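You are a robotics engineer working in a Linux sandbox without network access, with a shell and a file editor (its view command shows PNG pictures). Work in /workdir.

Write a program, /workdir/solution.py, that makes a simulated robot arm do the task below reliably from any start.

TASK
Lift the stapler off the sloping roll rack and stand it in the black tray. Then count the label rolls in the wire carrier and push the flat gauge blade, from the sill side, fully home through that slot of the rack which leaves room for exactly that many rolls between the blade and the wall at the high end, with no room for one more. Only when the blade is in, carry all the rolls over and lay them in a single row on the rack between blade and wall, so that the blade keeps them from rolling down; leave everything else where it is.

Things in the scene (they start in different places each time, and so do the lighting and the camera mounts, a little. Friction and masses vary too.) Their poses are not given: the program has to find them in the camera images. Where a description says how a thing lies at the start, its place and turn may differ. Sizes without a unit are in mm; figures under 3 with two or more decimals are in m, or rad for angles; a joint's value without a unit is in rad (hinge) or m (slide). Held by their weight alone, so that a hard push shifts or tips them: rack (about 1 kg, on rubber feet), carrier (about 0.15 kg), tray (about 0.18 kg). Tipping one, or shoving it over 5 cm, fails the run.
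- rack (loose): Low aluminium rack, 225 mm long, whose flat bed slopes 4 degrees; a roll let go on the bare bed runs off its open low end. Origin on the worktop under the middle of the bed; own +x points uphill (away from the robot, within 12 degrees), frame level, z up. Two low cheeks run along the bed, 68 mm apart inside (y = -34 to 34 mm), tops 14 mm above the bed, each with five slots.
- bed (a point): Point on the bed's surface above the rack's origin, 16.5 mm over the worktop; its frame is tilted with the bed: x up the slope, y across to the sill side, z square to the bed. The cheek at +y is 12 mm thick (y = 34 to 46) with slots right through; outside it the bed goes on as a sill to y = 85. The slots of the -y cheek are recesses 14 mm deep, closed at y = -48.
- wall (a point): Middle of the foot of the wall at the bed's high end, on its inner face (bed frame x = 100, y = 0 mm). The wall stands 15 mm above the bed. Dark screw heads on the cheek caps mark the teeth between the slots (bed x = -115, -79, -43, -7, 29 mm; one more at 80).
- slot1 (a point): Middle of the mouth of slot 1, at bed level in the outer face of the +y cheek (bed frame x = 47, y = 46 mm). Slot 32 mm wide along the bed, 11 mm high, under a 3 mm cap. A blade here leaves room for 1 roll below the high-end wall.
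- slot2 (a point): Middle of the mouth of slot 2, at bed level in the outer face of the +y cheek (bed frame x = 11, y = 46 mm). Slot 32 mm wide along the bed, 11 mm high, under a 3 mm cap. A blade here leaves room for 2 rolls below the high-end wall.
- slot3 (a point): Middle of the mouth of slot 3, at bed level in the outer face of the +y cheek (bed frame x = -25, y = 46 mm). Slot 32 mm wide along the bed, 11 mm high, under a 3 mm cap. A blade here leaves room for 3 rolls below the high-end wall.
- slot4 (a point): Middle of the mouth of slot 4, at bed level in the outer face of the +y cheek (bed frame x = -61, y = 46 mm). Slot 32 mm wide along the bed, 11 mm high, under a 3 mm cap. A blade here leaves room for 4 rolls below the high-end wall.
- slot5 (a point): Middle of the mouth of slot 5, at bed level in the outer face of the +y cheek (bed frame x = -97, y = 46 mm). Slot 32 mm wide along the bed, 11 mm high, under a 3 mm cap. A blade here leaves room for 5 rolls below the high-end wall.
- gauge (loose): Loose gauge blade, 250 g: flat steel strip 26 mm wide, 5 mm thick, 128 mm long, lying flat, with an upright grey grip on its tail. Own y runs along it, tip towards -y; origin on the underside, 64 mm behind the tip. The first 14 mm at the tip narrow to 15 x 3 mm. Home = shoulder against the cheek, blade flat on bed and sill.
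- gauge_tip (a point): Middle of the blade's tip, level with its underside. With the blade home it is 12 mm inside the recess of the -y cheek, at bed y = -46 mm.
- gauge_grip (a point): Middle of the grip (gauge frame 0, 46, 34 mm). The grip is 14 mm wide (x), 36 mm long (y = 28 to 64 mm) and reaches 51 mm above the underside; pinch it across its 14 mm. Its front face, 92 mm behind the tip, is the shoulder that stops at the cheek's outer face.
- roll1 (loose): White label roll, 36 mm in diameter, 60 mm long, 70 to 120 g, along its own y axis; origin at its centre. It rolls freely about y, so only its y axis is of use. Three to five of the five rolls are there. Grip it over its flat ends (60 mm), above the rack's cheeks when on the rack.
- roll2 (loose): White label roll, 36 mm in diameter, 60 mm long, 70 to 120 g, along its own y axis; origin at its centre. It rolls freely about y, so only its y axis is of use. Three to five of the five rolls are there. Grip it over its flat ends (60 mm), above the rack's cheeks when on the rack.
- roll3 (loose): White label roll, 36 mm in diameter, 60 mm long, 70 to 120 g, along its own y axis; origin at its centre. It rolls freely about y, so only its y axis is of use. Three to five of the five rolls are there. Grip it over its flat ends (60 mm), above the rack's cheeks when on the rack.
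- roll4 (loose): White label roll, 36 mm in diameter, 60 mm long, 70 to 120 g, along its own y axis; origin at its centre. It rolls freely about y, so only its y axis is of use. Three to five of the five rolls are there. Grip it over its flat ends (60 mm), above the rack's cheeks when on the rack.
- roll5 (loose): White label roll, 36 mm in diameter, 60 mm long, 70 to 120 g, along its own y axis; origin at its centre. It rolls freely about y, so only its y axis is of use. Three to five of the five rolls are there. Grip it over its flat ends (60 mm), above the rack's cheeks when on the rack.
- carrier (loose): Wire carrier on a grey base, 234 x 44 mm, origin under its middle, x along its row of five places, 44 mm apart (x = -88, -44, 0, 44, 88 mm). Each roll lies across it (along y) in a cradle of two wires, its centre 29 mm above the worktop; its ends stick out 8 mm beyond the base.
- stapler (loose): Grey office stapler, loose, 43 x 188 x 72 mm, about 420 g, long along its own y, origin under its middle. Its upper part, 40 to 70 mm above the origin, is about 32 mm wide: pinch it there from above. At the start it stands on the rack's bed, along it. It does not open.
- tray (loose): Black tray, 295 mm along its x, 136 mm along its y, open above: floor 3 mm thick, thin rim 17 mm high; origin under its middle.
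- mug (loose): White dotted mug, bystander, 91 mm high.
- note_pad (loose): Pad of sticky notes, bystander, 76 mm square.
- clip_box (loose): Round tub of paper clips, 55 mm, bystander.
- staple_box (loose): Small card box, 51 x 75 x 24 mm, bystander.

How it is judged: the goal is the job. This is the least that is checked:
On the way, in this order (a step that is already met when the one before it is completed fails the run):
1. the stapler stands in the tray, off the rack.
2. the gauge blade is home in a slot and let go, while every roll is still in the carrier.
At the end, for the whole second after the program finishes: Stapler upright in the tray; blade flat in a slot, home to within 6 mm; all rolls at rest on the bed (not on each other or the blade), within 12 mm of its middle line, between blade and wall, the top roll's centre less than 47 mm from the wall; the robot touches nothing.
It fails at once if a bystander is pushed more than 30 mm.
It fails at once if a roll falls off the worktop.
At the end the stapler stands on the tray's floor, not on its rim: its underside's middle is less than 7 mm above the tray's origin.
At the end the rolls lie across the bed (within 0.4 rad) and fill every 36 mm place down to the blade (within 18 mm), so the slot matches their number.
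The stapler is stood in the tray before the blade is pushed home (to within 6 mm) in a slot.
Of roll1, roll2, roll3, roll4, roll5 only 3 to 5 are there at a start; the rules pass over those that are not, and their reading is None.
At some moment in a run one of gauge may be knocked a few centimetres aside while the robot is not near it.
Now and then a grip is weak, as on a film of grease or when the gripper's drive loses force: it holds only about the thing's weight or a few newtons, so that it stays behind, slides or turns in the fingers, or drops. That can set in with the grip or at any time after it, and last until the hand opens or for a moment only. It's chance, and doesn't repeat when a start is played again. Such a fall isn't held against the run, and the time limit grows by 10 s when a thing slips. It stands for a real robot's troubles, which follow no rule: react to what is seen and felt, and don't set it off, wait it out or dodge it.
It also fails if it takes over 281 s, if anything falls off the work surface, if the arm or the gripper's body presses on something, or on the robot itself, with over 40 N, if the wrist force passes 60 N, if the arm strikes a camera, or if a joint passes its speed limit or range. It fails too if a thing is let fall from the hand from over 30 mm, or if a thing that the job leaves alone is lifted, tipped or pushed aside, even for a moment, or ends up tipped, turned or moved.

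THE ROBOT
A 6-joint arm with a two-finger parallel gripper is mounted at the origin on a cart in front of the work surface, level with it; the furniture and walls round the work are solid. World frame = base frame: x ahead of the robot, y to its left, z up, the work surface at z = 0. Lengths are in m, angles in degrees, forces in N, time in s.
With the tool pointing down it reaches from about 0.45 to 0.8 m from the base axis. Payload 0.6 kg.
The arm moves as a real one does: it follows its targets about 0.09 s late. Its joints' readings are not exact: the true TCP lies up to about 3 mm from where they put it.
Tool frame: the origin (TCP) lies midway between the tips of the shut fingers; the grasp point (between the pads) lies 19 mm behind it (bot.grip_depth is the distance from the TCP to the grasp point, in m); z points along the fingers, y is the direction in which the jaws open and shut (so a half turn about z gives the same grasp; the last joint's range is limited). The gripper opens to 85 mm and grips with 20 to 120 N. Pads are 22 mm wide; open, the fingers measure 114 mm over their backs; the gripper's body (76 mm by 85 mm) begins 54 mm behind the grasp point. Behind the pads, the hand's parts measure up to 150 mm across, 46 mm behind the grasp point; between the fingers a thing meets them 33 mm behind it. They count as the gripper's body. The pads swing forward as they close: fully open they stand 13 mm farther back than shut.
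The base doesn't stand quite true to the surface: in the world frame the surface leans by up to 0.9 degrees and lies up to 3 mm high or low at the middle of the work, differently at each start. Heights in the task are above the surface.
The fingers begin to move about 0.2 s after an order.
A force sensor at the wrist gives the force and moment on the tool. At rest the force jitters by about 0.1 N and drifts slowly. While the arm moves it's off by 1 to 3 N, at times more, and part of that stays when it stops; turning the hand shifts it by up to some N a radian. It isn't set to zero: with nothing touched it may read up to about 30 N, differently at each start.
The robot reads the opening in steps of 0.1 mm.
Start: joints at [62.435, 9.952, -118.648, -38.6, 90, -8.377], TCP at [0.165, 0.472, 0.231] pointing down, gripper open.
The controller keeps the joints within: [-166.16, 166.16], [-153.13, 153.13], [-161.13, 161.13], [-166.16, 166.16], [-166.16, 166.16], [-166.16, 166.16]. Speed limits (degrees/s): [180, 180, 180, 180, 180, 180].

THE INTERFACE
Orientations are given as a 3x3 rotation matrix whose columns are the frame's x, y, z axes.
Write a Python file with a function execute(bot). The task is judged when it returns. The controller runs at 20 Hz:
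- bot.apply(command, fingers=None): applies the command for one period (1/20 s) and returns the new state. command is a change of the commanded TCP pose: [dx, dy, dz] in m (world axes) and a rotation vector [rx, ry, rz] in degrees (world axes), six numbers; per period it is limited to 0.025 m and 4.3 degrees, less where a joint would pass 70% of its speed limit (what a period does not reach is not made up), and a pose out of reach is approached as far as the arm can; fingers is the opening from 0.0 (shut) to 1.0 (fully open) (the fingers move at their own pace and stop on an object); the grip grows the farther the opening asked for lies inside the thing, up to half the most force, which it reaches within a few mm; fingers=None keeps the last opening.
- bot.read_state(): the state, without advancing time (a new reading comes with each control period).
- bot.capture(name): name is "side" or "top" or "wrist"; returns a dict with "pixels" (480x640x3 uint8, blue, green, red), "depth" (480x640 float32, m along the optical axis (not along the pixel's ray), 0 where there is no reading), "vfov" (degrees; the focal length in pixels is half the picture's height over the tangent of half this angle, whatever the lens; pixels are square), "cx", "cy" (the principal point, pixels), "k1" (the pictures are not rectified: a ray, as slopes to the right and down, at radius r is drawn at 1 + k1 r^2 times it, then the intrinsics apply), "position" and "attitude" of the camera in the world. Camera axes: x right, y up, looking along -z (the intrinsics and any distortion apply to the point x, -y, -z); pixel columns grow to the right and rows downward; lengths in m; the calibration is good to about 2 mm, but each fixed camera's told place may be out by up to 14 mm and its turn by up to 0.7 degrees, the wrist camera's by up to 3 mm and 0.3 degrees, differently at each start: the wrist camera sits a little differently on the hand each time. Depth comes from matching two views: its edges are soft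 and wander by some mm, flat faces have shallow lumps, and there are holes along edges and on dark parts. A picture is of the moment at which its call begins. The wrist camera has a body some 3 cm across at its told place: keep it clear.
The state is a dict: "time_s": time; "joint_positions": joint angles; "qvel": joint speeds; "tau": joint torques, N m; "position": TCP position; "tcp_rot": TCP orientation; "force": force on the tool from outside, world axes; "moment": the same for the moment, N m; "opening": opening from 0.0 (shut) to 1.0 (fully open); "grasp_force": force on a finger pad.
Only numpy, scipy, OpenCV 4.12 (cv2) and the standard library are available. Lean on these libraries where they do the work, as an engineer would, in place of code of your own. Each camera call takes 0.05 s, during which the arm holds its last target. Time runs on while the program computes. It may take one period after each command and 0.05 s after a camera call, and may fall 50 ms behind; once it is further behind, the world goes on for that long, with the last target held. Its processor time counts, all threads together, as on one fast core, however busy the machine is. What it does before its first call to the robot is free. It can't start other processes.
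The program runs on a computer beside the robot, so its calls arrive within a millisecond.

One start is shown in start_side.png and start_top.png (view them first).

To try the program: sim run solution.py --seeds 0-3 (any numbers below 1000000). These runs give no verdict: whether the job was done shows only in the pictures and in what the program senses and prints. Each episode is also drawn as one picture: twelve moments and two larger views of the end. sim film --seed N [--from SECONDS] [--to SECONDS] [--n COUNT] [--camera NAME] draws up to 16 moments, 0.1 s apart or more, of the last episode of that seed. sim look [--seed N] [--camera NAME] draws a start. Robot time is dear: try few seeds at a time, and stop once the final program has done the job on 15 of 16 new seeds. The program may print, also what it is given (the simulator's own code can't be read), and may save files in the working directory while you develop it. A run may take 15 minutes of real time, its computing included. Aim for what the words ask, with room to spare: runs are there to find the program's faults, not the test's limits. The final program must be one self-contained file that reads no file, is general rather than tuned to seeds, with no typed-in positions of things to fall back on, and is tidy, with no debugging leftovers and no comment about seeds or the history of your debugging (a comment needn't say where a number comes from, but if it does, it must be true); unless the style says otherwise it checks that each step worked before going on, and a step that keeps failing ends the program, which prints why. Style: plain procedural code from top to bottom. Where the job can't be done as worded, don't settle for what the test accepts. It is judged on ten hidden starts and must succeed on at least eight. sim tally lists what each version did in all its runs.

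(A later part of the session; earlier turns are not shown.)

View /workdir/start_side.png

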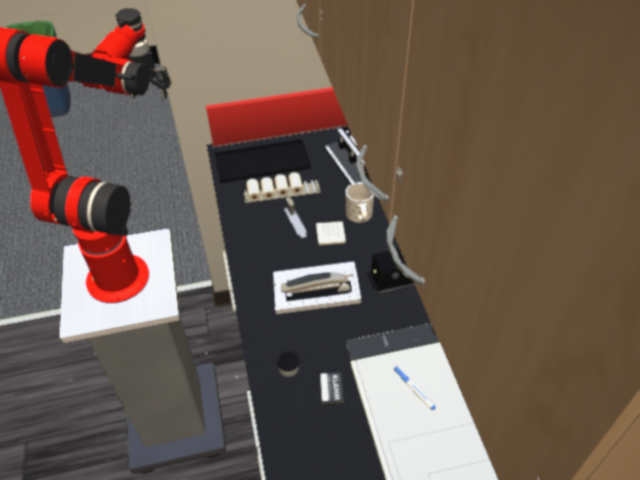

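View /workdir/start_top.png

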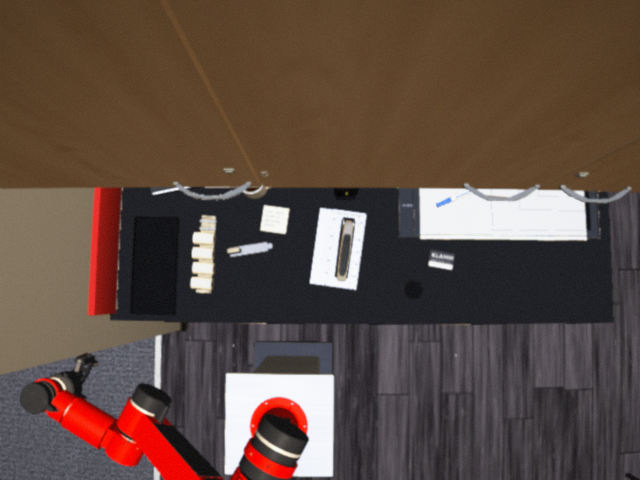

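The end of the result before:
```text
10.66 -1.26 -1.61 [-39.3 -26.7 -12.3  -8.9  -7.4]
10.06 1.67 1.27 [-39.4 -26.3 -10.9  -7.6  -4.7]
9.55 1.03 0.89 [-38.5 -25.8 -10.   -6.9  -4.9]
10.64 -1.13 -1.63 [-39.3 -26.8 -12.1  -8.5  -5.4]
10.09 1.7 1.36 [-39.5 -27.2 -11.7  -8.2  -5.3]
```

```bash
cd /workdir; cat > solution.py <<'E'
"""Clear the stapler off the roll rack, set the gauge blade and lay the label rolls behind it.

Everything is found with the wrist camera. Poses are 4x4 matrices in the world frame and
lengths are in metres. Each job step is a loop: look, act if needed, and look again.
"""
import cv2
import numpy as np
from scipy import ndimage
from scipy.optimize import least_squares
from scipy.spatial.transform import Rotation

PERIOD = 0.05
FULL_OPENING = 0.085
TRIES = 6

ROLL_RADIUS = 0.018
ROLL_LENGTH = 0.060
WALL_X = 0.100
CHEEK_Y = 0.046
BLADE_HALF_WIDTH = 0.013
BLADE_THICKNESS = 0.005
GRIP_HEIGHT = 0.051
GRIP_TO_TIP = 0.110
HOME_Y = 0.064                      # bed y of the middle of the grip when the blade is home
SCREWS = np.array([(x, y, 0.0146) for y in (-0.0405, 0.0405)
                   for x in (-0.115, -0.079, -0.043, -0.007, 0.029, 0.080)])

# Camera stations from which the whole worktop is seen, and the height map that covers it.
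SWEEP = [(0.49, y) for y in (0.35, 0.18, 0.0, -0.18, -0.33)]
SWEEP_HEIGHT = 0.24
MAP_CORNER = np.array([0.25, -0.55])
MAP_CELL = 0.004
MAP_SHAPE = (140, 270)

# Outlines (x from, x to, half width) in the tool frame of the fingers with each load.
STAPLER_OUTLINE = (-0.105, 0.105, 0.040)
GAUGE_OUTLINE = (-0.028, 0.120, 0.028)
ROLL_OUTLINE = (-0.024, 0.024, 0.050)

hand = {}       # commanded pose and opening, and the camera's sideways error
scene = {}      # height map, tray and bed


class Failure(Exception):
    """A step of the job cannot be done."""


# ---------------------------------------------------------------- geometry

def frame(position=(0, 0, 0), rotation=np.eye(3)):
    pose = np.eye(4)
    pose[:3, :3], pose[:3, 3] = rotation, position
    return pose


def turn(axis, degrees):
    return Rotation.from_euler(axis, degrees, degrees=True).as_matrix()


DOWN = turn("x", 180)


def axes(x, z):
    """Rotation with the given z axis and its x axis as near to x as possible."""
    z = np.asarray(z) / np.linalg.norm(z)
    y = np.cross(z, x)
    y /= np.linalg.norm(y)
    return np.column_stack([np.cross(y, z), y, z])


def heading(pose):
    return np.degrees(np.arctan2(pose[1, 0], pose[0, 0]))


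def local(pose, points):
    return (points - pose[:3, 3]) @ pose[:3, :3]


def raised(pose, height):
    return frame((0, 0, height)) @ pose


def between(start, goal, shares):
    """Poses on the line from start to goal. The heading never turns through 180 degrees,
    which keeps the last joint inside its range."""
    yaw0, yaw1 = heading(start), heading(goal)
    lean0, lean1 = turn("z", -yaw0) @ start[:3, :3], turn("z", -yaw1) @ goal[:3, :3]
    change = Rotation.from_matrix(lean1 @ lean0.T).as_rotvec()
    return [frame(start[:3, 3] + s * (goal[:3, 3] - start[:3, 3]),
                  turn("z", yaw0 + s * (yaw1 - yaw0))
                  @ Rotation.from_rotvec(s * change).as_matrix() @ lean0) for s in shares]


def fit_plane(points, plane, bands):
    """Refine z = a x + b y + c on the points within ever narrower bands round it."""
    design = np.c_[points[:, :2], np.ones(len(points))]
    for band in bands:
        near = np.abs(design @ plane - points[:, 2]) < band
        if near.sum() < 50:
            return None
        plane = np.linalg.lstsq(design[near], points[near, 2], rcond=None)[0]
    return plane


def rectangle(points):
    """Middle, long direction (pointing away from the robot), length and width, seen from above."""
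    corners = cv2.boxPoints(cv2.minAreaRect((points[:, :2] * 1000).astype(np.float32))) / 1000
    short, long = sorted((corners[1] - corners[0], corners[2] - corners[1]), key=np.linalg.norm)
    length = np.linalg.norm(long)
    along = np.r_[long, 0] / max(length, 1e-6) * (1 if long[0] >= 0 else -1)
    return corners.mean(axis=0), along, length, np.linalg.norm(short)


# ---------------------------------------------------------------- motion

def tool_pose(bot):
    state = bot.read_state()
    return frame(state["position"], state["tcp_rot"])


def opening(bot):
    return bot.read_state()["opening"] * FULL_OPENING


def command(bot, pose):
    """Spend one period with the given pose as the target."""
    last = hand["pose"]
    spin = Rotation.from_matrix(pose[:3, :3] @ last[:3, :3].T).as_rotvec(degrees=True)
    hand["pose"] = pose
    return bot.apply(np.r_[pose[:3, 3] - last[:3, 3], spin], hand["opening"] / FULL_OPENING)


def hold(bot, seconds):
    return [command(bot, hand["pose"]) for _ in range(round(seconds / PERIOD))]


def glide(goal, speed):
    """One pose per period from the present target to goal, starting and stopping smoothly."""
    start = hand["pose"]
    distance = np.linalg.norm(goal[:3, 3] - start[:3, 3])
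    angle = max(abs(heading(goal) - heading(start)),
                np.degrees(Rotation.from_matrix(goal[:3, :3] @ start[:3, :3].T).magnitude()))
    seconds = max(np.pi / 2 * max(distance / speed, angle / 70), np.sqrt(5 * distance), 0.2)
    phase = np.linspace(0, np.pi, int(np.ceil(seconds / PERIOD)) + 1)[1:]
    return between(start, goal, (1 - np.cos(phase)) / 2)


def move(bot, goal, speed=0.3):
    for pose in glide(goal, speed):
        command(bot, pose)


def feel(bot, goal, speed, limit):
    """Creep to goal. On meeting a force over limit, stop pressing and return True."""
    rest = np.mean([state["force"] for state in hold(bot, 0.3)[-3:]], axis=0)
    start = hand["pose"]
    steps = int(np.ceil(np.linalg.norm(goal[:3, 3] - start[:3, 3]) / speed / PERIOD))
    for pose in between(start, goal, np.arange(1, steps + 1) / max(steps, 1)) + [goal] * 3:
        state = command(bot, pose)
        if np.linalg.norm(state["force"] - rest) > limit:
            back = start[:3, 3] - goal[:3, 3]
            back *= 0.0005 / max(np.linalg.norm(back), 1e-6)
            command(bot, frame(state["position"] + back, pose[:3, :3]))
            return True
    return False


def set_fingers(bot, width):
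    """Order an opening and wait until the fingers stand still."""
    hand["opening"] = width
    hold(bot, 0.35)
    for _ in range(30):
        before = opening(bot)
        hold(bot, 0.1)
        if abs(opening(bot) - before) < 0.0003:
            break


def rise(bot, height):
    if hand["pose"][2, 3] < height:
        move(bot, raised(hand["pose"], height - hand["pose"][2, 3]), 0.2)


# ---------------------------------------------------------------- camera

def photograph(bot):
    """Wrist picture as grey levels, and each pixel's point in the tool frame (NaN in holes)."""
    shot = bot.capture("wrist")
    tool = tool_pose(bot)
    depth = np.where(shot["depth"] > 0, shot["depth"], np.nan)
    if "rays" not in hand:
        rows, columns = np.indices(depth.shape)
        focal = depth.shape[0] / 2 / np.tan(np.radians(shot["vfov"]) / 2)
        lens = np.array([[focal, 0, shot["cx"]], [0, focal, shot["cy"]], [0, 0, 1]])
        pixels = np.stack([columns, rows], axis=-1).reshape(-1, 1, 2).astype(np.float32)
        slopes = cv2.undistortPoints(pixels, lens, np.array([shot["k1"], 0, 0, 0]))
        slopes = slopes.reshape(*depth.shape, 2)
        hand["rays"] = np.dstack([slopes[..., 0], -slopes[..., 1], -np.ones(depth.shape)])
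    points = (hand["rays"] * depth[..., None]) @ (tool[:3, :3].T @ shot["attitude"]).T
    points += local(tool, shot["position"]) - (0, hand["camera_error"], 0)
    return cv2.cvtColor(shot["pixels"], cv2.COLOR_BGR2GRAY), points


def calibrate_camera(bot):
    """Find the camera's sideways error from the dark seam between the shut pads."""
    set_fingers(bot, 0.0)
    grey, points = photograph(bot)
    x, y, z = np.moveaxis(points, -1, 0)
    pads = (np.abs(x - 0.011) < 0.006) & (np.abs(y) < 0.015) & (np.abs(z + 0.020) < 0.008)
    if pads.sum() < 200:
        raise Failure("the wrist camera does not see the fingers")
    face = pads & (np.abs(x - np.median(x[pads & (np.abs(y) < 0.004)])) < 0.0015)
    face &= np.abs(y - np.percentile(y[face], (5, 95)).mean()) < 0.005
    hand["camera_error"] = y[face & (grey < np.percentile(grey[face], (5, 90)).mean())].mean()
    hand["opening"] = FULL_OPENING


def map_cells(points):
    """Height map indices of those points that lie on the map, and which points these are."""
    cells = np.floor((points[:, :2] - MAP_CORNER) / MAP_CELL).astype(int)
    inside = np.all((cells >= 0) & (cells < MAP_SHAPE), axis=1)
    return tuple(cells[inside].T), inside


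def look(bot, place, yaw, height, ahead=0.0):
    """Take a view with the empty hand, with place lying `ahead` in front of the fingers.
    The view holds each pixel's grey level, world point and height over the worktop."""
    rise(bot, min(height, 0.15))
    hand["opening"] = FULL_OPENING
    move(bot, frame((place[0], place[1], height), turn("z", yaw) @ DOWN) @ frame((-ahead, 0, 0)))
    hold(bot, 0.35)
    grey, points = photograph(bot)
    tool = tool_pose(bot)
    fingers = cv2.dilate((points[..., 2] < 0.005).astype(np.uint8), np.ones((11, 11))) > 0
    points = points @ tool[:3, :3].T + tool[:3, 3]
    points[fingers] = np.nan

    sample = points[::4, ::4].reshape(-1, 3)
    sample = sample[np.abs(sample[:, 2]) < 0.015]
    plane = None
    if len(sample):
        level = np.array([0, 0, np.percentile(sample[:, 2], 35)])
        plane = fit_plane(sample, level, (0.005, 0.003, 0.002, 0.0015, 0.0015))
    if plane is None:
        raise Failure("the worktop is not in sight")
    heights = points[..., 2] - points[..., :2] @ plane[:2] - plane[2]

    seen = points[::2, ::2][np.isfinite(heights[::2, ::2])]
    cells, inside = map_cells(seen)
    scene["heights"][cells] = 0
    np.maximum.at(scene["heights"], cells, seen[inside, 2])
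    return {"grey": grey, "points": points, "heights": heights,
            "up": np.array([-plane[0], -plane[1], 1]) / np.linalg.norm([*plane[:2], 1])}


def blobs(view, level, least=150):
    """Points, heights and grey levels of each patch that stands higher than level."""
    above = (view["heights"] > level).astype(np.uint8)
    above = cv2.morphologyEx(above, cv2.MORPH_CLOSE, np.ones((2, 2)))
    above = cv2.morphologyEx(above, cv2.MORPH_OPEN, np.ones((3, 3)))
    count, labels, stats, _ = cv2.connectedComponentsWithStats(above, connectivity=4)
    for label in range(1, count):
        left, top, width, height, area = stats[label]
        box = np.s_[top:top + height, left:left + width]
        patch = (labels[box] == label) & (view["heights"][box] > level)
        if area >= least and patch.sum() >= least / 2:
            yield view["points"][box][patch], view["heights"][box][patch], view["grey"][box][patch]


# ---------------------------------------------------------------- finding things

def find_tray(views):
    """Match the outline of the tray's rim against the low dark ridges in the views."""
    ridges = np.zeros(MAP_SHAPE, np.float32)
    for view in views:
        table_grey = np.median(view["grey"][np.abs(view["heights"]) < 0.002])
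        rim = (np.abs(view["heights"] - 0.015) < 0.007) & (view["grey"] < 1.5 * table_grey)
        ridges[map_cells(view["points"][rim])[0]] = 1
    half = 45
    ridges = np.pad(ridges, half)
    x, y = np.mgrid[-half:half + 1, -half:half + 1] * MAP_CELL
    best = (-np.inf,)
    for yaw in range(-90, 90, 2):
        c, s = np.cos(np.radians(yaw)), np.sin(np.radians(yaw))
        gap = np.abs(np.maximum(np.abs(c * x + s * y) - 0.146, np.abs(c * y - s * x) - 0.067))
        on, beside = gap < 0.004, (gap > 0.010) & (gap < 0.018)
        template = (on / on.sum() - beside / beside.sum()).astype(np.float32)
        _, score, _, spot = cv2.minMaxLoc(cv2.matchTemplate(ridges, template, cv2.TM_CCORR))
        best = max(best, (score, spot[::-1], yaw))
    score, cell, yaw = best
    if score < 0.3:
        return None
    middle = MAP_CORNER + (np.array(cell) + 0.5) * MAP_CELL
    points = np.vstack([view["points"][np.abs(view["heights"]) < 0.006] for view in views])
    floor = points[np.linalg.norm(points[:, :2] - middle, axis=1) < 0.05]
    up = np.mean([view["up"] for view in views], axis=0)
    return frame((*middle, np.median(floor[:, 2])), axes(turn("z", yaw)[:, 0], up))


def find_bed(view):
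    """The bed's frame, from the pattern of screw heads on the rack's cheeks."""
    dark = cv2.morphologyEx(view["grey"], cv2.MORPH_BLACKHAT, np.ones((19, 19)))
    dark = (dark > 0.22 * (view["grey"].astype(float) + dark)) & (dark > 25)
    count, labels, stats, _ = cv2.connectedComponentsWithStats(dark.astype(np.uint8))
    spots = []
    for label in range(1, count):
        left, top, width, height, area = stats[label]
        if 10 < area < 220 and abs(width - height) < 4 and area > 0.6 * width * height:
            box = np.s_[top:top + height, left:left + width]
            head = (labels[box] == label) & (np.abs(view["heights"][box] - 0.030) < 0.010)
            if head.sum() > 0.7 * area:
                spots.append([*view["points"][box][head].mean(axis=0),
                              view["heights"][box][head].mean()])
    if len(spots) < 7:
        return None
    spots, heights = np.array(spots)[:, :3], np.array(spots)[:, 3]
    screw_heights = 0.031 + SCREWS[:, 0] * np.sin(np.radians(4))
    best = []
    for first, height in zip(spots, heights):
        for step in spots - first:
            if abs(np.linalg.norm(step) - 0.036) > 0.002 or step[0] < 0.028:
                continue
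            rotation = axes(step, view["up"]) @ turn("y", -4)
            for screw in SCREWS[np.abs(screw_heights - height) < 0.002]:
                expected = (SCREWS - screw) @ rotation.T + first
                gaps = np.linalg.norm(expected[:, None] - spots, axis=2)
                pairs = [(i, row.argmin()) for i, row in enumerate(gaps) if row.min() < 0.003]
                best = max(best, pairs, key=len)
    if len(best) < 8:
        return None
    model, seen = SCREWS[[i for i, _ in best]], spots[[j for _, j in best]]
    fit, _ = Rotation.align_vectors(seen - seen.mean(axis=0), model - model.mean(axis=0))
    return frame(seen.mean(axis=0) - fit.apply(model.mean(axis=0)), fit.as_matrix())


def over_rack(point):
    x, y, _ = local(scene["bed"], point)
    return -0.12 < x < 0.11 and -0.055 < y < 0.088


def support(view, point):
    """Normal of the surface under a point."""
    return scene["bed"][:3, 2] if over_rack(point) else view["up"]


def find_stapler(view):
    """Frame on the middle of the upright stapler's back, x along it."""
    for points, heights, _ in blobs(view, 0.044, 1500):
        middle, _, length, _ = rectangle(points)
        top = np.percentile(heights, 98)
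        crest, along, _, width = rectangle(points[heights > top - 0.018])
        if 0.150 < length < 0.205 and 0.022 < width < 0.045 and 0.062 < top < 0.125:
            middle = crest + along[:2] * ((middle - crest) @ along[:2])
            near = points[np.linalg.norm(points[:, :2] - middle, axis=1) < 0.008]
            if len(near):
                back = np.r_[middle, np.median(near[:, 2])]
                return frame(back, axes(along, support(view, back)))
    return None


def find_gauge(view):
    """Frame on the gauge's underside below the middle of its grip, x towards the tip."""
    for level in (0.044, 0.054, 0.062):
        for points, heights, _ in blobs(view, level):
            top = np.percentile(heights, 80)
            crest = points[heights > top - 0.004]
            middle, along, length, width = rectangle(crest)
            if abs(length - 0.036) > 0.007 or abs(width - 0.014) > 0.005 or top < level + 0.003:
                continue
            grip = np.r_[middle, np.median(crest[:, 2])]
            up = support(view, grip)
            best = np.zeros((0, 3))
            for direction in (along, -along):
                pose = frame(grip - GRIP_HEIGHT * up, axes(direction, up))
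                x, y, z = np.moveaxis(local(pose, view["points"]), -1, 0)
                blade = ((np.abs(x - 0.062) < 0.030) & (np.abs(y) < 0.024)
                         & (np.abs(z - BLADE_THICKNESS) < 0.002))
                best = max(best, view["points"][blade], key=len)
            if len(best) > 400:
                return frame(grip - GRIP_HEIGHT * up, axes(best.mean(axis=0) - grip, up))
    return None


def find_rolls(view):
    """Frames at the centres of the lying rolls, y along the axis, nearest to the robot first."""
    rolls = []
    for level in np.arange(0.028, 0.075, 0.003):
        for points, heights, grey in blobs(view, level, 400):
            middle, along, length, width = rectangle(points)
            cap = np.percentile(heights, 90) - level
            if (abs(length - ROLL_LENGTH) < 0.007 and 0.017 < width < 0.034
                    and 0.0035 < cap < 0.0085 and np.median(grey) > 110
                    and all(np.linalg.norm(roll[:2, 3] - middle) > 0.02 for roll in rolls)):
                across = np.cross(along, (0, 0, 1)) * (1 if along[1] > 0 else -1)
                centre = (*middle, np.percentile(points[:, 2], 85) - ROLL_RADIUS)
                rolls.append(frame(centre, axes(across, view["up"])))
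    return sorted(rolls, key=lambda roll: roll[0, 3])


def sweep(bot):
    """Views of the whole worktop, taken one by one from the nearer end."""
    for place in SWEEP if hand["pose"][1, 3] > 0 else SWEEP[::-1]:
        yield look(bot, place, 0, SWEEP_HEIGHT)


def first_found(find, views, name):
    for view in views:
        pose = find(view)
        if pose is not None:
            return pose
    raise Failure(f"the {name} is nowhere to be seen the right way up")


def locate(bot, find, name, last, yaw, height, ahead):
    """Look closely where a thing was last; if it is not there, search the worktop for it."""
    pose = find(look(bot, last[:3, 3], yaw, height, ahead))
    if pose is None:
        pose = first_found(find, sweep(bot), name)
    if np.linalg.norm(pose[:2, 3] - last[:2, 3]) > 0.025:
        closer = find(look(bot, pose[:3, 3], yaw, height, ahead))
        pose = pose if closer is None else closer
    return pose


def look_at_rack(bot, yaw, height, spot):
    """View the bed point `spot` with the hand turned by yaw from the bed, and update the bed."""
    bed = scene["bed"]
    view = look(bot, (bed @ (*spot, 0, 1))[:3], heading(bed) + yaw, height)
    bed = find_bed(view)
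    if bed is not None:
        scene["bed"] = bed
    return view


# ---------------------------------------------------------------- handling

def covered_cells(pose, outline):
    """Height map cells under an outline held at a tool pose."""
    back, front, half_width = outline
    x, y = np.mgrid[back:front:MAP_CELL / 2, -half_width:half_width:MAP_CELL / 2]
    return map_cells(np.c_[x.ravel(), y.ravel()] @ pose[:3, :2].T + pose[:3, 3])[0]


def grasp(bot, pose, width, spare):
    """Come down on a thing of the given width and pinch it. Returns whether it is held."""
    hand["opening"] = min(width + spare, FULL_OPENING)
    above = pose @ frame((0, 0, -0.045))
    rise(bot, above[2, 3])
    move(bot, raised(above, max(0.12 - above[2, 3], 0)))
    move(bot, above, 0.15)
    if feel(bot, pose, 0.04, 6):
        return False
    set_fingers(bot, max(width - 0.015, 0))
    hand["grip"] = opening(bot)
    return abs(hand["grip"] - width) < 0.007


def holding(bot):
    return abs(opening(bot) - hand["grip"]) < 0.003


def carry_to(bot, goal, speed):
    """Move with a load, stopping if it is lost. Returns whether it is still held."""
    for pose in glide(goal, speed):
        command(bot, pose)
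        if not holding(bot):
            return False
    return True


def clear_height(goal, outline, hang):
    """TCP height at which a load hanging `hang` below it clears everything on the way to goal."""
    tops = [scene["heights"][covered_cells(pose, outline)].max(initial=0)
            for pose in between(hand["pose"], goal, np.linspace(0, 1, 30))]
    return max(tops) + hang + 0.012


def lift(bot, goal, outline, own_outline, hang):
    """Lift the load just high enough for its way to goal."""
    scene["heights"][covered_cells(hand["pose"], own_outline)] = 0
    height = max(clear_height(goal, outline, hang), hand["pose"][2, 3] + 0.025, goal[2, 3])
    return carry_to(bot, raised(hand["pose"], height - hand["pose"][2, 3]), 0.12)


def carry_over(bot, goal):
    return carry_to(bot, raised(goal, hand["pose"][2, 3] - goal[2, 3]), 0.3)


def release(bot, width):
    """Open to width and draw the fingers straight back."""
    set_fingers(bot, max(min(width, FULL_OPENING), opening(bot)))
    move(bot, hand["pose"] @ frame((0, 0, -0.05)), 0.15)


# ---------------------------------------------------------------- the stapler

def stapler_in_tray(stapler):
    on_floor = local(scene["tray"], stapler[:3, 3])
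    ends = [local(scene["tray"], (stapler @ (x, 0, 0, 1))[:3]) for x in (-0.094, 0.094)]
    return (abs(on_floor[2] - 0.070) < 0.005
            and all(abs(x) < 0.142 and abs(y) < 0.048 for x, y, _ in ends))


def transfer_stapler(bot, stapler):
    """One try at standing the stapler in the tray. Returns whether it was put down there."""
    reach, hang = 0.034, 0.036      # TCP below the stapler's back, and above its underside
    if not grasp(bot, stapler @ frame((0, 0, -reach), DOWN), 0.032, 0.035):
        return False
    # Off the tray's middle line, towards the robot, so that the hand keeps off the side wall.
    tray = scene["tray"]
    goal = tray @ frame((0, -0.015 * np.sign(tray[:2, 1] @ tray[:2, 3]), hang), DOWN)
    if not (lift(bot, goal, STAPLER_OUTLINE, (-0.105, 0.105, 0.030), hang)
            and carry_over(bot, goal) and carry_to(bot, raised(goal, 0.020), 0.1)):
        return False
    if not feel(bot, raised(goal, 0.006), 0.02, 3):
        feel(bot, raised(goal, -0.008), 0.007, 2.5)
    return holding(bot)


def clear_stapler(bot, stapler):
    for attempt in range(TRIES + 1):
        stapler = locate(bot, find_stapler, "stapler", stapler, 0, 0.21, 0.01)
        if stapler_in_tray(stapler):
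            return
        if attempt < TRIES:
            if not transfer_stapler(bot, stapler):
                print("The stapler was not held; looking for it again.")
            stapler = frame(hand["pose"][:3, 3])
            release(bot, 0.055)
    raise Failure("the stapler could not be stood in the tray")


# ---------------------------------------------------------------- the gauge

def slot_x(count):
    return 0.083 - 0.036 * count


def gauge_home(gauge, count):
    x, y, z = local(scene["bed"], gauge[:3, 3])
    return (abs(x - slot_x(count)) < 0.006 and y < HOME_Y + 0.003 and abs(z) < 0.003
            and gauge[:3, 0] @ scene["bed"][:3, 1] < -0.99)


def held_gauge(bot):
    """The gauge's frame in the tool frame, or None if it does not lie well in the fingers.
    The pads fix its side position and heading; the camera gives its height and pitch."""
    hold(bot, 0.2)
    points = photograph(bot)[1].reshape(-1, 3)
    x, y, z = points.T
    blade = points[(np.abs(x - 0.055) < 0.030) & (np.abs(y) < 0.008) & (np.abs(z - 0.015) < 0.022)]
    if len(blade) < 1000:
        return None
    plane = fit_plane(blade, np.array([0, 0, np.median(blade[:, 2])]), (0.01, 0.003, 0.0015))
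    if plane is None or abs(plane[0]) > 0.1 or abs(plane[2] - 0.012) > 0.008:
        return None
    return frame((-0.002, 0, plane[2] + BLADE_THICKNESS), axes((1, 0, 0), (plane[0], 0, -1)))


def push_home(bot, goal):
    """Slide the held blade to the tool pose goal and on until its shoulder is felt."""
    if feel(bot, goal @ frame((-0.005, 0, 0)), 0.035, 4):
        return False
    feel(bot, goal @ frame((0.004, 0, 0)), 0.005, 1.5)
    feel(bot, hand["pose"] @ frame((0, 0, 0.002)), 0.005, 1.5)
    return holding(bot)


def insert_gauge(bot, gauge, count):
    """One try at pushing the blade home. Returns whether it went all the way."""
    hang, float_height = 0.017, 0.0025
    bed = scene["bed"]
    grip = frame((0.002, 0, hang), DOWN)
    home = bed @ frame((slot_x(count), HOME_Y, float_height), turn("z", -90))
    entry = home @ frame((-0.102, 0, 0))
    if not grasp(bot, gauge @ grip, 0.014, 0.024):
        return False

    # A blade that is already under the cheek's cap can only go on in or come back out.
    tip = (gauge @ (GRIP_TO_TIP, 0, 0, 1))[:3]
    tip_x, tip_y, tip_z = local(bed, tip)
    if over_rack(tip) and tip_y < CHEEK_Y + 0.004 and tip_z < 0.008:
        if abs(tip_x - slot_x(count)) < 0.006 and gauge[:3, 0] @ home[:3, 0] > 0.998:
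            depth = local(gauge, home[:3, 3])[0]
            feel(bot, hand["pose"] @ frame((0, 0, -0.0015)), 0.01, 6)
            return push_home(bot, frame(depth * home[:3, 0]) @ hand["pose"])
        if feel(bot, hand["pose"] @ frame((tip_y - CHEEK_Y - 0.012, 0, -0.001)), 0.03, 8):
            return False

    if not (lift(bot, entry @ grip, GAUGE_OUTLINE, (-0.028, 0.028, 0.018), hang)
            and carry_over(bot, entry @ grip)):
        return False
    in_hand = held_gauge(bot)
    if in_hand is None:
        feel(bot, entry @ grip, 0.02, 3)
        return False
    grip = np.linalg.inv(in_hand)
    return (carry_to(bot, raised(entry @ grip, 0.008), 0.1)
            and not feel(bot, entry @ grip, 0.015, 3) and push_home(bot, home @ grip))


def seat_gauge(bot, gauge, count):
    for attempt in range(TRIES + 1):
        view = look_at_rack(bot, -90, 0.14, (-0.01, 0.07))
        seen = find_gauge(view)
        if seen is not None and gauge_home(seen, count):
            return
        if attempt < TRIES:
            gauge = gauge if seen is None else seen
            gauge = locate(bot, find_gauge, "gauge", gauge, -90, 0.15, 0.02)
            if not insert_gauge(bot, gauge, count):
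                print("The blade did not go home; looking for it again.")
            gauge = frame(hand["pose"][:3, 3])
            release(bot, 0.038)
    raise Failure("the blade could not be pushed home")


# ---------------------------------------------------------------- the rolls

def merge_rolls(views):
    rolls = []
    for view in views:
        rolls += [roll for roll in find_rolls(view)
                  if all(np.linalg.norm(roll[:2, 3] - known[:2, 3]) > 0.02 for known in rolls)]
    return sorted(rolls, key=lambda roll: roll[0, 3])


def count_rolls(bot, rolls):
    """Look at the carrier until two counts in a row agree."""
    for attempt in range(TRIES):
        if rolls and attempt % 2 == 0:
            middle = np.mean([roll[:3, 3] for roll in rolls], axis=0)
            again = find_rolls(look(bot, middle, -90, 0.21, 0.05))
        else:
            again = merge_rolls(sweep(bot))
        if len(again) == len(rolls) and 3 <= len(rolls) <= 5:
            return again
        rolls = again
    raise Failure("the rolls could not be counted")


def hand_clearance(pose, width):
    """Distance from the open hand at a tool pose to the nearest thing taller than a roll."""
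    cells = np.argwhere(scene["heights"] > 0.062)
    tall = np.c_[MAP_CORNER + (cells + 0.5) * MAP_CELL, scene["heights"][tuple(cells.T)]]
    points = local(pose, np.vstack([tall - (0, 0, drop) for drop in (0, 0.015, 0.03, 0.045)]))
    parts = [((0, 0, -0.025), (0.014, width / 2 + 0.015, 0.025)),
             ((0, 0, -0.080), (0.020, 0.075, 0.030)),
             ((0, 0, -0.125), (0.040, 0.043, 0.052))]
    return min(np.linalg.norm(np.maximum(np.abs(points - middle) - half, 0), axis=1).min(initial=1)
               for middle, half in parts)


def held_roll(bot):
    """The roll's centre in the tool frame, or None if it does not lie well in the fingers."""
    hold(bot, 0.2)
    points = photograph(bot)[1].reshape(-1, 3)
    x, y, z = points.T
    skin = points[(np.abs(y) < 0.015) & (np.hypot(x, z + 0.002) < 0.029)][::5, ::2]
    if len(skin) < 100:
        return None
    fit = least_squares(lambda centre: np.linalg.norm(skin - centre, axis=1) - ROLL_RADIUS,
                        (0, -0.002), loss="cauchy", f_scale=0.001)
    if np.median(np.abs(fit.fun)) > 0.0015:
        return None
    return np.array([fit.x[0], 0, fit.x[1]])


def transfer_roll(bot, roll, x):
    """One try at laying a roll on the bed at bed x. Returns whether it was put down there."""
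    centre = np.array([0, 0, -0.003])
    # The hand may lean about the roll's axis to keep away from a tall neighbour.
    choices = [roll @ frame(rotation=turn("y", -lean) @ DOWN) @ frame(-centre)
               for lean in (0, 10, 20, 30)]
    pose = max(choices, key=lambda choice: min(hand_clearance(choice, 0.076), 0.012))
    if not grasp(bot, pose, ROLL_LENGTH, 0.016):
        return False
    place = scene["bed"] @ frame((x, 0, ROLL_RADIUS), DOWN)
    if not (lift(bot, place, ROLL_OUTLINE, (-0.024, 0.024, 0.038), ROLL_RADIUS)
            and carry_over(bot, place)):
        return False
    seen = held_roll(bot)
    goal = place @ frame(-(centre if seen is None else seen))
    if not carry_to(bot, goal @ frame((0, 0, -0.030)), 0.12):
        return False
    if not feel(bot, goal @ frame((0, 0, -0.003)), 0.03, 3):
        feel(bot, goal @ frame((0, 0, 0.001)), 0.007, 1.5)
    return holding(bot)


def on_bed(roll):
    x, y, z = local(scene["bed"], roll[:3, 3])
    return (-0.11 < x < WALL_X and abs(y) < 0.009 and abs(z - ROLL_RADIUS) < 0.0035
            and abs(roll[:3, 1] @ scene["bed"][:3, 1]) > 0.96)


def next_roll(bot, waiting):
    """Find a roll that is not laid yet: where one was last seen, or else anywhere."""
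    for _ in range(len(waiting) + 2):
        if not waiting:
            waiting += [roll for roll in merge_rolls(sweep(bot)) if not on_bed(roll)]
        if not waiting:
            break
        last = waiting.pop(0)[:3, 3]
        near = [roll for roll in find_rolls(look(bot, last, 0, 0.15, 0.03))
                if not on_bed(roll) and np.linalg.norm(roll[:2, 3] - last[:2]) < 0.1]
        if near:
            return min(near, key=lambda roll: np.linalg.norm(roll[:3, 3] - last))
    raise Failure("a roll is missing or does not lie on its side")


def lay_rolls(bot, waiting):
    count = len(waiting)
    for _ in range(count + TRIES + 1):
        view = look_at_rack(bot, 0, 0.17, (-0.035, 0.02))
        gauge = find_gauge(view)
        if gauge is None or not gauge_home(gauge, count):
            print("The blade does not look home; checking it.")
            seat_gauge(bot, scene["bed"] if gauge is None else gauge, count)
            continue
        # Each roll is laid just uphill of where the blade or the last roll will stop it.
        grip_x = local(scene["bed"], gauge[:3, 3])[0]
        reach = np.sqrt(ROLL_RADIUS ** 2 - (ROLL_RADIUS - BLADE_THICKNESS) ** 2)
        rolls = find_rolls(view)
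        laid = [local(scene["bed"], roll[:3, 3])[0] for roll in rolls if on_bed(roll)]
        laid = [x for x in laid if x > grip_x]
        if len(laid) == count:
            return
        stop = max(laid) + 2 * ROLL_RADIUS if laid else grip_x + BLADE_HALF_WIDTH + reach
        x = min(stop + 0.005, (stop + WALL_X - ROLL_RADIUS) / 2)
        waiting[:0] = [roll for roll in rolls if over_rack(roll[:3, 3]) and not on_bed(roll)]
        if not transfer_roll(bot, next_roll(bot, waiting), x):
            print("The roll was not held; looking for it again.")
            waiting.insert(0, frame(hand["pose"][:3, 3]))
        release(bot, 0.072)
    raise Failure("the rolls could not all be laid on the bed")


# ---------------------------------------------------------------- the job

def leave_start(bot):
    """Draw the hand back from the side wall's corner, beside which the camera starts."""
    hand.clear()
    hand.update(pose=tool_pose(bot), opening=0.0, camera_error=0.0)
    move(bot, frame((0.01, -0.07, 0)) @ hand["pose"])
    move(bot, frame((0.33, 0.33, SWEEP_HEIGHT), DOWN))
    calibrate_camera(bot)
    # The arm has settled now, so its reading is the controller's target.
    hand["pose"] = tool_pose(bot)


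def execute(bot):
    try:
        leave_start(bot)
        scene["heights"] = np.zeros(MAP_SHAPE)
        views = list(sweep(bot))
        scene["tray"] = first_found(find_tray, [views], "tray")
        scene["bed"] = first_found(find_bed, views[::-1], "rack")
        stapler = first_found(find_stapler, views[::-1], "stapler")
        gauge = first_found(find_gauge, views, "gauge")
        rolls = merge_rolls(views)

        clear_stapler(bot, stapler)
        print("The stapler stands in the tray.")
        rolls = count_rolls(bot, rolls)
        seat_gauge(bot, gauge, len(rolls))
        print(f"The blade is home in slot {len(rolls)}.")
        lay_rolls(bot, rolls)
        print("All rolls lie between blade and wall.")
        hold(bot, 1.0)
    except Failure as reason:
        print(f"Stopped: {reason}.")
E
sed -i '/^from scipy import ndimage/d' solution.py
cat > rec.py <<'E'

import pickle as _pk, time as _tm, traceback as _tb
np.set_printoptions(suppress=True,precision=1,linewidth=170)
_execute=execute
class _Bot:
    def __init__(s,b): s.b=b; s.log=[]; s.shots=[]; s.ev=[]; s.grip_depth=b.grip_depth
    def apply(s,c,f=None):
        st=s.b.apply(c,f); s.log.append((hand['pose'][:3,3].copy(),f,st)); return st
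    def read_state(s): return s.b.read_state()
    def capture(s,n):
        c=s.b.capture(n); c=dict(c); c['s']=s.b.read_state(); c['err']=hand['camera_error']; s.shots.append(c); return c
def _fmt(v):
    if isinstance(v,np.ndarray) and v.shape==(4,4): return '<%s y%.1f p%.1f>'%(v[:3,3]*1000,heading(v),np.degrees(np.arcsin(v[2,0])))
    if isinstance(v,np.ndarray): return str(v*1000)
    if isinstance(v,list): return '['+','.join(map(_fmt,v))+']'
    if isinstance(v,float): return '%.4f'%v
    if isinstance(v,(dict,_Bot)): return ''
    return str(v)
def execute(bot):
    B=_Bot(bot)
    def wrap(n):
        f=globals()[n]
        def g(*a,**k):
            t=bot.read_state()['time_s']; r=f(*a,**k)
            x=''
            if n in('find_gauge',) and r is not None: x=' bed'+_fmt(np.linalg.inv(scene['bed'])@r)
            if n=='find_rolls' and 'bed' in scene: x=' bed'+_fmt([local(scene['bed'],q[:3,3]) for q in r if over_rack(q[:3,3])])
            if n=='feel': x=' left'+_fmt(local(a[1],hand['pose'][:3,3]))
            if n=='grasp': x=' open %.1f f %.0f'%(opening(bot)*1000,bot.read_state()['grasp_force'])
            B.ev.append('%.2f-%.2f #%d %s(%s) -> %s%s'%(t,bot.read_state()['time_s'],len(B.shots)-1,n,' '.join(_fmt(v) for v in a if not(n=='find_tray')),_fmt(r),x)); return r
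        globals()[n]=g
    for n in 'find_tray find_bed find_stapler find_gauge find_rolls grasp feel held_gauge held_roll lift carry_over stapler_in_tray clear_height'.split():
        if n in globals(): wrap(n)
    try: _execute(B)
    except BaseException: _tb.print_exc(); print(_tb.format_exc()[-900:])
    finally:
        tag='%d'%(_tm.time()*1000%1e8)
        open('data/r_%s.txt'%tag,'w').write('\n'.join(B.ev)+'\n')
        _pk.dump(dict(log=B.log,shots=B.shots,scene=scene),open('data/r_%s.pkl'%tag,'wb'))
        print('tag',tag,'camera err',hand['camera_error'])
E
cat > run.sh <<'E'
cat solution.py rec.py > dev.py; sim run dev.py --seeds $1
E
df -h . | tail -1; bash run.sh 0; cat data/r_*.txt
```

```text
/dev/vda        252G  1.9G   80G   3% /
seed 0: stopped at 132.12 s: the program stopped with an error, or used up its computing time (132.12 s, 1.43 s of it while the program computed)
  peaks (forces smoothed over 0.04 s; joint_speed as a share of its limit): {'wrist_N': 5.26, 'joint_speed': 0.41}
  printed:
    Traceback (most recent call last):
      File "/workdir/dev.py", line 810, in execute
        _pk.dump(dict(log=B.log,shots=B.shots,scene=scene),open('data/r_%s.pkl'%tag,'wb'))
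        ~~~~~~~~^^^^^^^^^^^^^^^^^^^^^^^^^^^^^^^^^^^^^^^^^^^^^^^^^^^^^^^^^^^^^^^^^^^^^^^^^^
    OSError: [Errno 27] File too large
    The stapler stands in the tray.
    The blade did not go home; looking for it again.
    The blade is home in slot 5.
    All rolls lie between blade and wall.
seed 0 drawn, picture: /workdir/pics/film_14_0.png
1 run
9.40-9.57 #5 find_tray() -> <[468.  364.   11.7] y-2.0 p-0.1>
9.57-9.57 #5 find_bed() -> <[ 502.1 -229.8   20.2] y-10.9 p3.8>
9.57-9.57 #5 find_stapler() -> <[ 494.  -232.6   90.6] y-12.9 p3.8>
9.57-9.57 #5 find_gauge() -> <[436.  139.5   5.7] y-75.3 p-0.7> bed<[-135.2  350.1   -8.6] y-64.6 p-1.9>
9.57-9.69 #5 find_rolls() -> [<[430.7 217.7  35.9] y3.5 p-0.1>,<[473.9 218.1  35.8] y2.6 p-0.1>,<[517.8 225.1  35.9] y3.7 p-0.1>,<[561.2 230.2  36. ] y3.5 p-0.1>,<[604.9 230.1  36. ] y3.0 p-0.1>] bed[]
9.69-9.69 #5 find_rolls() -> [<[429.6 218.   36.2] y3.5 p-0.0>,<[473.2 216.1  36.3] y3.9 p0.0>,<[516.6 224.1  36.3] y2.4 p-0.0>,<[559.8 229.7  36.4] y3.0 p-0.0>,<[604.1 230.   36.4] y2.9 p-0.0>] bed[]
9.69-9.77 #5 find_rolls() -> [<[427.8 218.1  36.5] y3.4 p-0.1>,<[472.2 216.5  36.5] y0.9 p-0.1>,<[514.9 224.2  36.6] y3.1 p-0.1>,<[558.7 228.4  36.5] y3.4 p-0.1>,<[602.7 225.5  36.4] y4.6 p-0.0>] bed[]
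9.77-9.77 #5 find_rolls() -> [] bed[]
9.77-9.83 #5 find_rolls() -> [] bed[]
10.98-10.98 #6 find_stapler() -> <[ 495.9 -233.5   90.5] y-12.8 p3.8>
10.98-10.98 #6 stapler_in_tray(<[ 495.9 -233.5   90.5] y-12.8 p3.8>) -> False
12.03-13.63 #6 feel( <[ 498.2 -233.6   56.6] y-12.8 p3.8> 0.0400 6) -> False left[0. 0. 0.]
10.98-14.28 #6 grasp( <[ 498.2 -233.6   56.6] y-12.8 p3.8> 0.0320 0.0350) -> True open 31.1 f 59
14.28-14.28 #6 clear_height(<[467.5 348.6  47.5] y-2.0 p-0.1> (-0.105, 0.105, 0.04) 0.0360) -> 0.1075
14.28-14.98 #6 lift( <[467.5 348.6  47.5] y-2.0 p-0.1> (-0.105, 0.105, 0.04) (-0.105, 0.105, 0.03) 0.0360) -> True
14.98-18.08 #6 carry_over( <[467.5 348.6  47.5] y-2.0 p-0.1>) -> True
18.73-19.88 #6 feel( <[467.5 348.6  53.5] y-2.0 p-0.1> 0.0200 3) -> False left[0. 0. 0.]
19.88-21.13 #6 feel( <[467.5 348.6  39.5] y-2.0 p-0.1> 0.0070 2.5000) -> True left[ 0.3 -0.2 -9.2]
23.78-23.78 #7 find_stapler() -> <[465.  348.   81.9] y-2.5 p-0.0>
23.78-23.78 #7 stapler_in_tray(<[465.  348.   81.9] y-2.5 p-0.0>) -> True
26.23-26.32 #8 find_rolls() -> [<[431.4 219.9  35.6] y3.7 p0.4>,<[475.7 218.6  35.9] y3.7 p0.4>,<[518.7 226.   36.2] y3.7 p0.4>,<[561.9 231.6  36.5] y3.7 p0.4>,<[605.9 231.2  36.8] y3.2 p0.4>] bed[]
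29.02-29.02 #9 find_bed() -> <[ 506.2 -229.6   20.3] y-10.8 p4.2>
29.02-29.08 #9 find_gauge() -> None
31.48-31.48 #10 find_gauge() -> <[436.  139.    6.4] y-75.1 p-0.4> bed<[-138.7  348.9   -6.8] y-64.4 p-1.7>
32.48-34.08 #10 feel( <[436.4 136.9  23.4] y-75.1 p-0.4> 0.0400 6) -> False left[0. 0. 0.]
31.48-34.63 #10 grasp( <[436.4 136.9  23.4] y-75.1 p-0.4> 0.0140 0.0240) -> True open 13.1 f 61
34.63-34.63 #10 clear_height(<[440.4 -50.3  34.1] y-100.8 p-0.5> (-0.028, 0.12, 0.028) 0.0170) -> 0.0592
34.63-35.13 #10 lift( <[440.4 -50.3  34.1] y-100.8 p-0.5> (-0.028, 0.12, 0.028) (-0.028, 0.028, 0.018) 0.0170) -> False
38.73-38.73 #11 find_bed() -> <[ 506.2 -229.7   20.3] y-10.8 p4.3>
38.73-38.73 #11 find_gauge() -> None
41.08-41.13 #12 find_gauge() -> <[437.2 139.3   6.4] y-74.8 p-0.4> bed<[-137.5  349.5   -6.4] y-64.0 p-1.8>
42.13-43.73 #12 feel( <[437.7 137.3  23.4] y-74.8 p-0.4> 0.0400 6) -> False left[0. 0. 0.]
41.13-44.28 #12 grasp( <[437.7 137.3  23.4] y-74.8 p-0.4> 0.0140 0.0240) -> True open 13.1 f 61
44.28-44.28 #12 clear_height(<[440.4 -50.3  33.8] y-100.8 p-0.5> (-0.028, 0.12, 0.028) 0.0170) -> 0.0597
44.28-44.78 #12 lift( <[440.4 -50.3  33.8] y-100.8 p-0.5> (-0.028, 0.12, 0.028) (-0.028, 0.028, 0.018) 0.0170) -> True
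44.78-45.78 #12 carry_over( <[440.4 -50.3  33.8] y-100.8 p-0.5>) -> True
45.78-46.03 #13 held_gauge() -> <[-2.   0.  17.4] y0.0 p0.1>
46.33-47.33 #13 feel( <[440.3 -50.3  34.2] y-100.8 p-0.3> 0.0150 3) -> False left[0. 0. 0.]
47.33-50.58 #13 feel( <[ 422.2 -145.5   33.4] y-100.8 p-0.3> 0.0350 4) -> False left[0. 0. 0.]
50.58-52.08 #13 feel( <[ 420.5 -154.4   33.4] y-100.8 p-0.3> 0.0050 1.5000) -> True left[-4.8 -0.1  0.1]
52.08-52.93 #13 feel( <[ 421.6 -149.7   31.3] y-100.8 p-0.3> 0.0050 1.5000) -> False left[0. 0. 0.]
55.68-55.68 #14 find_bed() -> <[ 506.2 -229.6   20.3] y-10.8 p4.3>
55.68-55.68 #14 find_gauge() -> <[ 425.  -148.2   13.8] y-101.4 p-0.6> bed<[-95.3  64.7  -0. ] y-90.6 p-0.0>
58.38-58.38 #15 find_bed() -> <[ 503.9 -229.8   20.2] y-10.8 p3.8>
58.38-58.38 #15 find_gauge() -> <[ 422.3 -148.3   14.3] y-100.9 p-0.5> bed<[-95.6  64.8   0. ] y-90.1 p0.0>
58.38-58.45 #15 find_rolls() -> [] bed[]
61.15-61.22 #16 find_rolls() -> [<[429.4 219.2  36.1] y3.2 p0.0>,<[473.3 217.3  36.2] y3.7 p0.1>,<[516.7 225.2  36.3] y2.8 p0.0>] bed[]
62.22-63.82 #16 feel( <[429.4 219.2  33.1] y3.2 p0.0> 0.0400 6) -> False left[0. 0. 0.]
61.22-64.27 #16 grasp( <[429.4 219.2  33.1] y3.2 p0.0> 0.0600 0.0160) -> True open 57.8 f 63
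64.27-64.27 #16 clear_height(<[ 438.8 -217.5   33.8] y-10.8 p3.8> (-0.024, 0.024, 0.05) 0.0180) -> 0.0972
64.27-65.12 #16 lift( <[ 438.8 -217.5   33.8] y-10.8 p3.8> (-0.024, 0.024, 0.05) (-0.024, 0.024, 0.038) 0.0180) -> True
65.12-67.42 #16 carry_over( <[ 438.8 -217.5   33.8] y-10.8 p3.8>) -> True
67.42-67.67 #17 held_roll() -> [ 0.   0.  -2.2]
68.17-69.52 #17 feel( <[ 438.8 -217.5   34.6] y-10.8 p3.8> 0.0300 3) -> False left[0. 0. 0.]
69.52-70.52 #17 feel( <[ 439.  -217.5   30.6] y-10.8 p3.8> 0.0070 1.5000) -> True left[ 0.2  0.  -0.9]
73.02-73.02 #18 find_bed() -> <[ 503.8 -229.9   20.2] y-10.8 p3.9>
73.02-73.02 #18 find_gauge() -> <[ 422.6 -149.2   14.3] y-108.6 p-1.0> bed<[-95.1  64.1   0.1] y-97.8 p-0.0>
73.02-73.07 #18 find_rolls() -> [<[ 433.8 -217.4   33.4] y-11.2 p-0.2>] bed[[-70.   -0.7  18.1]]
75.72-75.79 #19 find_rolls() -> [<[473.8 217.6  36. ] y3.5 p0.1>,<[517.6 225.1  36.3] y3.9 p0.1>,<[560.9 230.3  36.3] y4.3 p0.1>] bed[]
76.79-78.39 #19 feel( <[473.8 217.6  33. ] y3.5 p0.1> 0.0400 6) -> False left[0. 0. 0.]
75.79-78.84 #19 grasp( <[473.8 217.6  33. ] y3.5 p0.1> 0.0600 0.0160) -> True open 57.8 f 64
78.84-78.84 #19 clear_height(<[ 474.1 -224.4   36.2] y-10.8 p3.9> (-0.024, 0.024, 0.05) 0.0180) -> 0.0821
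78.84-79.49 #19 lift( <[ 474.1 -224.4   36.2] y-10.8 p3.9> (-0.024, 0.024, 0.05) (-0.024, 0.024, 0.038) 0.0180) -> True
79.49-81.84 #19 carry_over( <[ 474.1 -224.4   36.2] y-10.8 p3.9>) -> True
81.84-82.09 #20 held_roll() -> [ 0.1  0.  -2.3]
82.44-83.79 #20 feel( <[ 474.  -224.3   36.9] y-10.8 p3.9> 0.0300 3) -> False left[0. 0. 0.]
83.79-84.79 #20 feel( <[ 474.3 -224.4   32.9] y-10.8 p3.9> 0.0070 1.5000) -> True left[ 0.3  0.1 -1. ]
87.19-87.19 #21 find_bed() -> <[ 503.9 -229.8   20.2] y-10.8 p3.9>
87.19-87.19 #21 find_gauge() -> <[ 422.5 -149.1   14.3] y-108.4 p-1.0> bed<[-95.3  64.    0. ] y-97.7 p-0.0>
87.19-87.25 #21 find_rolls() -> [<[ 433.6 -217.1   33.4] y-10.9 p-0.2>,<[ 468.  -223.8   35.8] y-10.7 p-0.2>] bed[[-70.4  -0.6  18. ],[-35.2  -0.7  18. ]]
89.95-90.01 #22 find_rolls() -> [<[517.8 224.9  36.2] y2.7 p0.0>,<[561.6 230.3  36.3] y3.1 p0.0>,<[605.6 230.2  36.2] y3.2 p0.0>] bed[]
91.01-92.61 #22 feel( <[517.8 224.9  33.2] y2.7 p0.0> 0.0400 6) -> False left[0. 0. 0.]
90.01-93.06 #22 grasp( <[517.8 224.9  33.2] y2.7 p0.0> 0.0600 0.0160) -> True open 57.8 f 64
93.06-93.06 #22 clear_height(<[ 508.3 -230.8   38.6] y-10.8 p3.9> (-0.024, 0.024, 0.05) 0.0180) -> 0.0840
93.06-93.76 #22 lift( <[ 508.3 -230.8   38.6] y-10.8 p3.9> (-0.024, 0.024, 0.05) (-0.024, 0.024, 0.038) 0.0180) -> True
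93.76-96.16 #22 carry_over( <[ 508.3 -230.8   38.6] y-10.8 p3.9>) -> True
96.16-96.41 #23 held_roll() -> [-0.4  0.   4.9]
96.66-98.06 #23 feel( <[ 508.2 -230.8   46.5] y-10.8 p3.9> 0.0300 3) -> False left[0. 0. 0.]
98.06-99.01 #23 feel( <[ 508.5 -230.9   42.5] y-10.8 p3.9> 0.0070 1.5000) -> True left[ 0.2 -0.  -1.2]
101.46-101.46 #24 find_bed() -> <[ 503.9 -229.8   20.1] y-10.8 p3.8>
101.46-101.46 #24 find_gauge() -> <[ 422.3 -148.8   14.3] y-108.7 p-1.1> bed<[-95.5  64.2  -0.2] y-97.9 p0.0>
101.46-101.53 #24 find_rolls() -> [<[ 433.4 -217.    33.4] y-9.1 p-0.2>,<[ 468.4 -224.1   35.8] y-10.9 p-0.2>,<[ 503.8 -230.1   38.2] y-10.8 p-0.2>] bed[[-70.6  -0.5  18. ],[-34.8  -0.8  18. ],[ 1.2 -0.1 18. ]]
104.28-104.33 #25 find_rolls() -> [<[562.1 230.2  36.1] y4.0 p0.0>,<[606.  229.8  36.3] y3.1 p0.0>] bed[]
105.33-106.92 #25 feel( <[562.1 230.2  33.1] y4.0 p0.0> 0.0400 6) -> False left[0. 0. 0.]
104.33-107.38 #25 grasp( <[562.1 230.2  33.1] y4.0 p0.0> 0.0600 0.0160) -> True open 57.8 f 64
107.38-107.38 #25 clear_height(<[ 544.  -237.7   40.9] y-10.8 p3.8> (-0.024, 0.024, 0.05) 0.0180) -> 0.0867
107.38-108.12 #25 lift( <[ 544.  -237.7   40.9] y-10.8 p3.8> (-0.024, 0.024, 0.05) (-0.024, 0.024, 0.038) 0.0180) -> True
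108.12-110.62 #25 carry_over( <[ 544.  -237.7   40.9] y-10.8 p3.8>) -> True
110.62-110.88 #26 held_roll() -> [-0.1  0.  -2.4]
111.22-112.58 #26 feel( <[ 544.1 -237.7   41.4] y-10.8 p3.8> 0.0300 3) -> False left[0. 0. 0.]
112.58-113.58 #26 feel( <[ 544.4 -237.7   37.5] y-10.8 p3.8> 0.0070 1.5000) -> True left[ 0.6  0.1 -1.3]
116.22-116.22 #27 find_bed() -> <[ 503.9 -229.8   20.2] y-10.8 p3.9>
116.22-116.22 #27 find_gauge() -> <[ 422.4 -149.2   14.3] y-108.7 p-1.0> bed<[-95.4  63.9  -0.1] y-97.9 p-0.0>
116.22-116.31 #27 find_rolls() -> [<[ 433.5 -217.    33.4] y-11.0 p-0.2>,<[ 468.3 -224.    35.8] y-10.5 p-0.2>,<[ 504.  -230.5   38.2] y-10.8 p-0.2>,<[ 538.6 -236.7   40.7] y-11.5 p-0.2>] bed[[-70.5  -0.5  17.9],[-34.9  -0.8  17.9],[ 1.4 -0.5 17.9],[36.7 -0.1 18. ]]
119.06-119.12 #28 find_rolls() -> [<[606.3 229.9  36.1] y2.5 p0.0>] bed[]
120.12-121.72 #28 feel( <[606.3 229.9  33.1] y2.5 p0.0> 0.0400 6) -> False left[0. 0. 0.]
119.12-122.17 #28 grasp( <[606.3 229.9  33.1] y2.5 p0.0> 0.0600 0.0160) -> True open 57.8 f 64
122.17-122.17 #28 clear_height(<[ 578.4 -244.2   43.4] y-10.8 p3.9> (-0.024, 0.024, 0.05) 0.0180) -> 0.0887
122.17-122.92 #28 lift( <[ 578.4 -244.2   43.4] y-10.8 p3.9> (-0.024, 0.024, 0.05) (-0.024, 0.024, 0.038) 0.0180) -> True
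122.92-125.42 #28 carry_over( <[ 578.4 -244.2   43.4] y-10.8 p3.9>) -> True
125.42-125.67 #29 held_roll() -> [ 0.   0.  -2.4]
125.97-127.32 #29 feel( <[ 578.4 -244.2   44. ] y-10.8 p3.9> 0.0300 3) -> False left[0. 0. 0.]
127.32-128.32 #29 feel( <[ 578.7 -244.2   40. ] y-10.8 p3.9> 0.0070 1.5000) -> True left[ 0.5  0.1 -1.3]
131.02-131.02 #30 find_bed() -> <[ 503.9 -229.8   20.2] y-10.8 p3.8>
131.02-131.07 #30 find_gauge() -> <[ 422.7 -148.9   14.3] y-108.6 p-1.1> bed<[-95.1  64.3  -0.1] y-97.9 p0.0>
131.07-131.12 #30 find_rolls() -> [<[ 433.8 -217.2   33.5] y-10.9 p-0.2>,<[ 468.  -223.7   35.8] y-10.0 p-0.2>,<[ 503.4 -230.    38.1] y-10.7 p-0.2>,<[ 538.6 -236.5   40.7] y-10.8 p-0.2>,<[ 574.1 -243.8   43. ] y-11.5 p-0.2>] bed[[-70.2  -0.5  18. ],[-35.3  -0.6  18. ],[ 0.8 -0.1 17.9],[36.6  0.2 18.1],[72.9 -0.3 18. ]]
```

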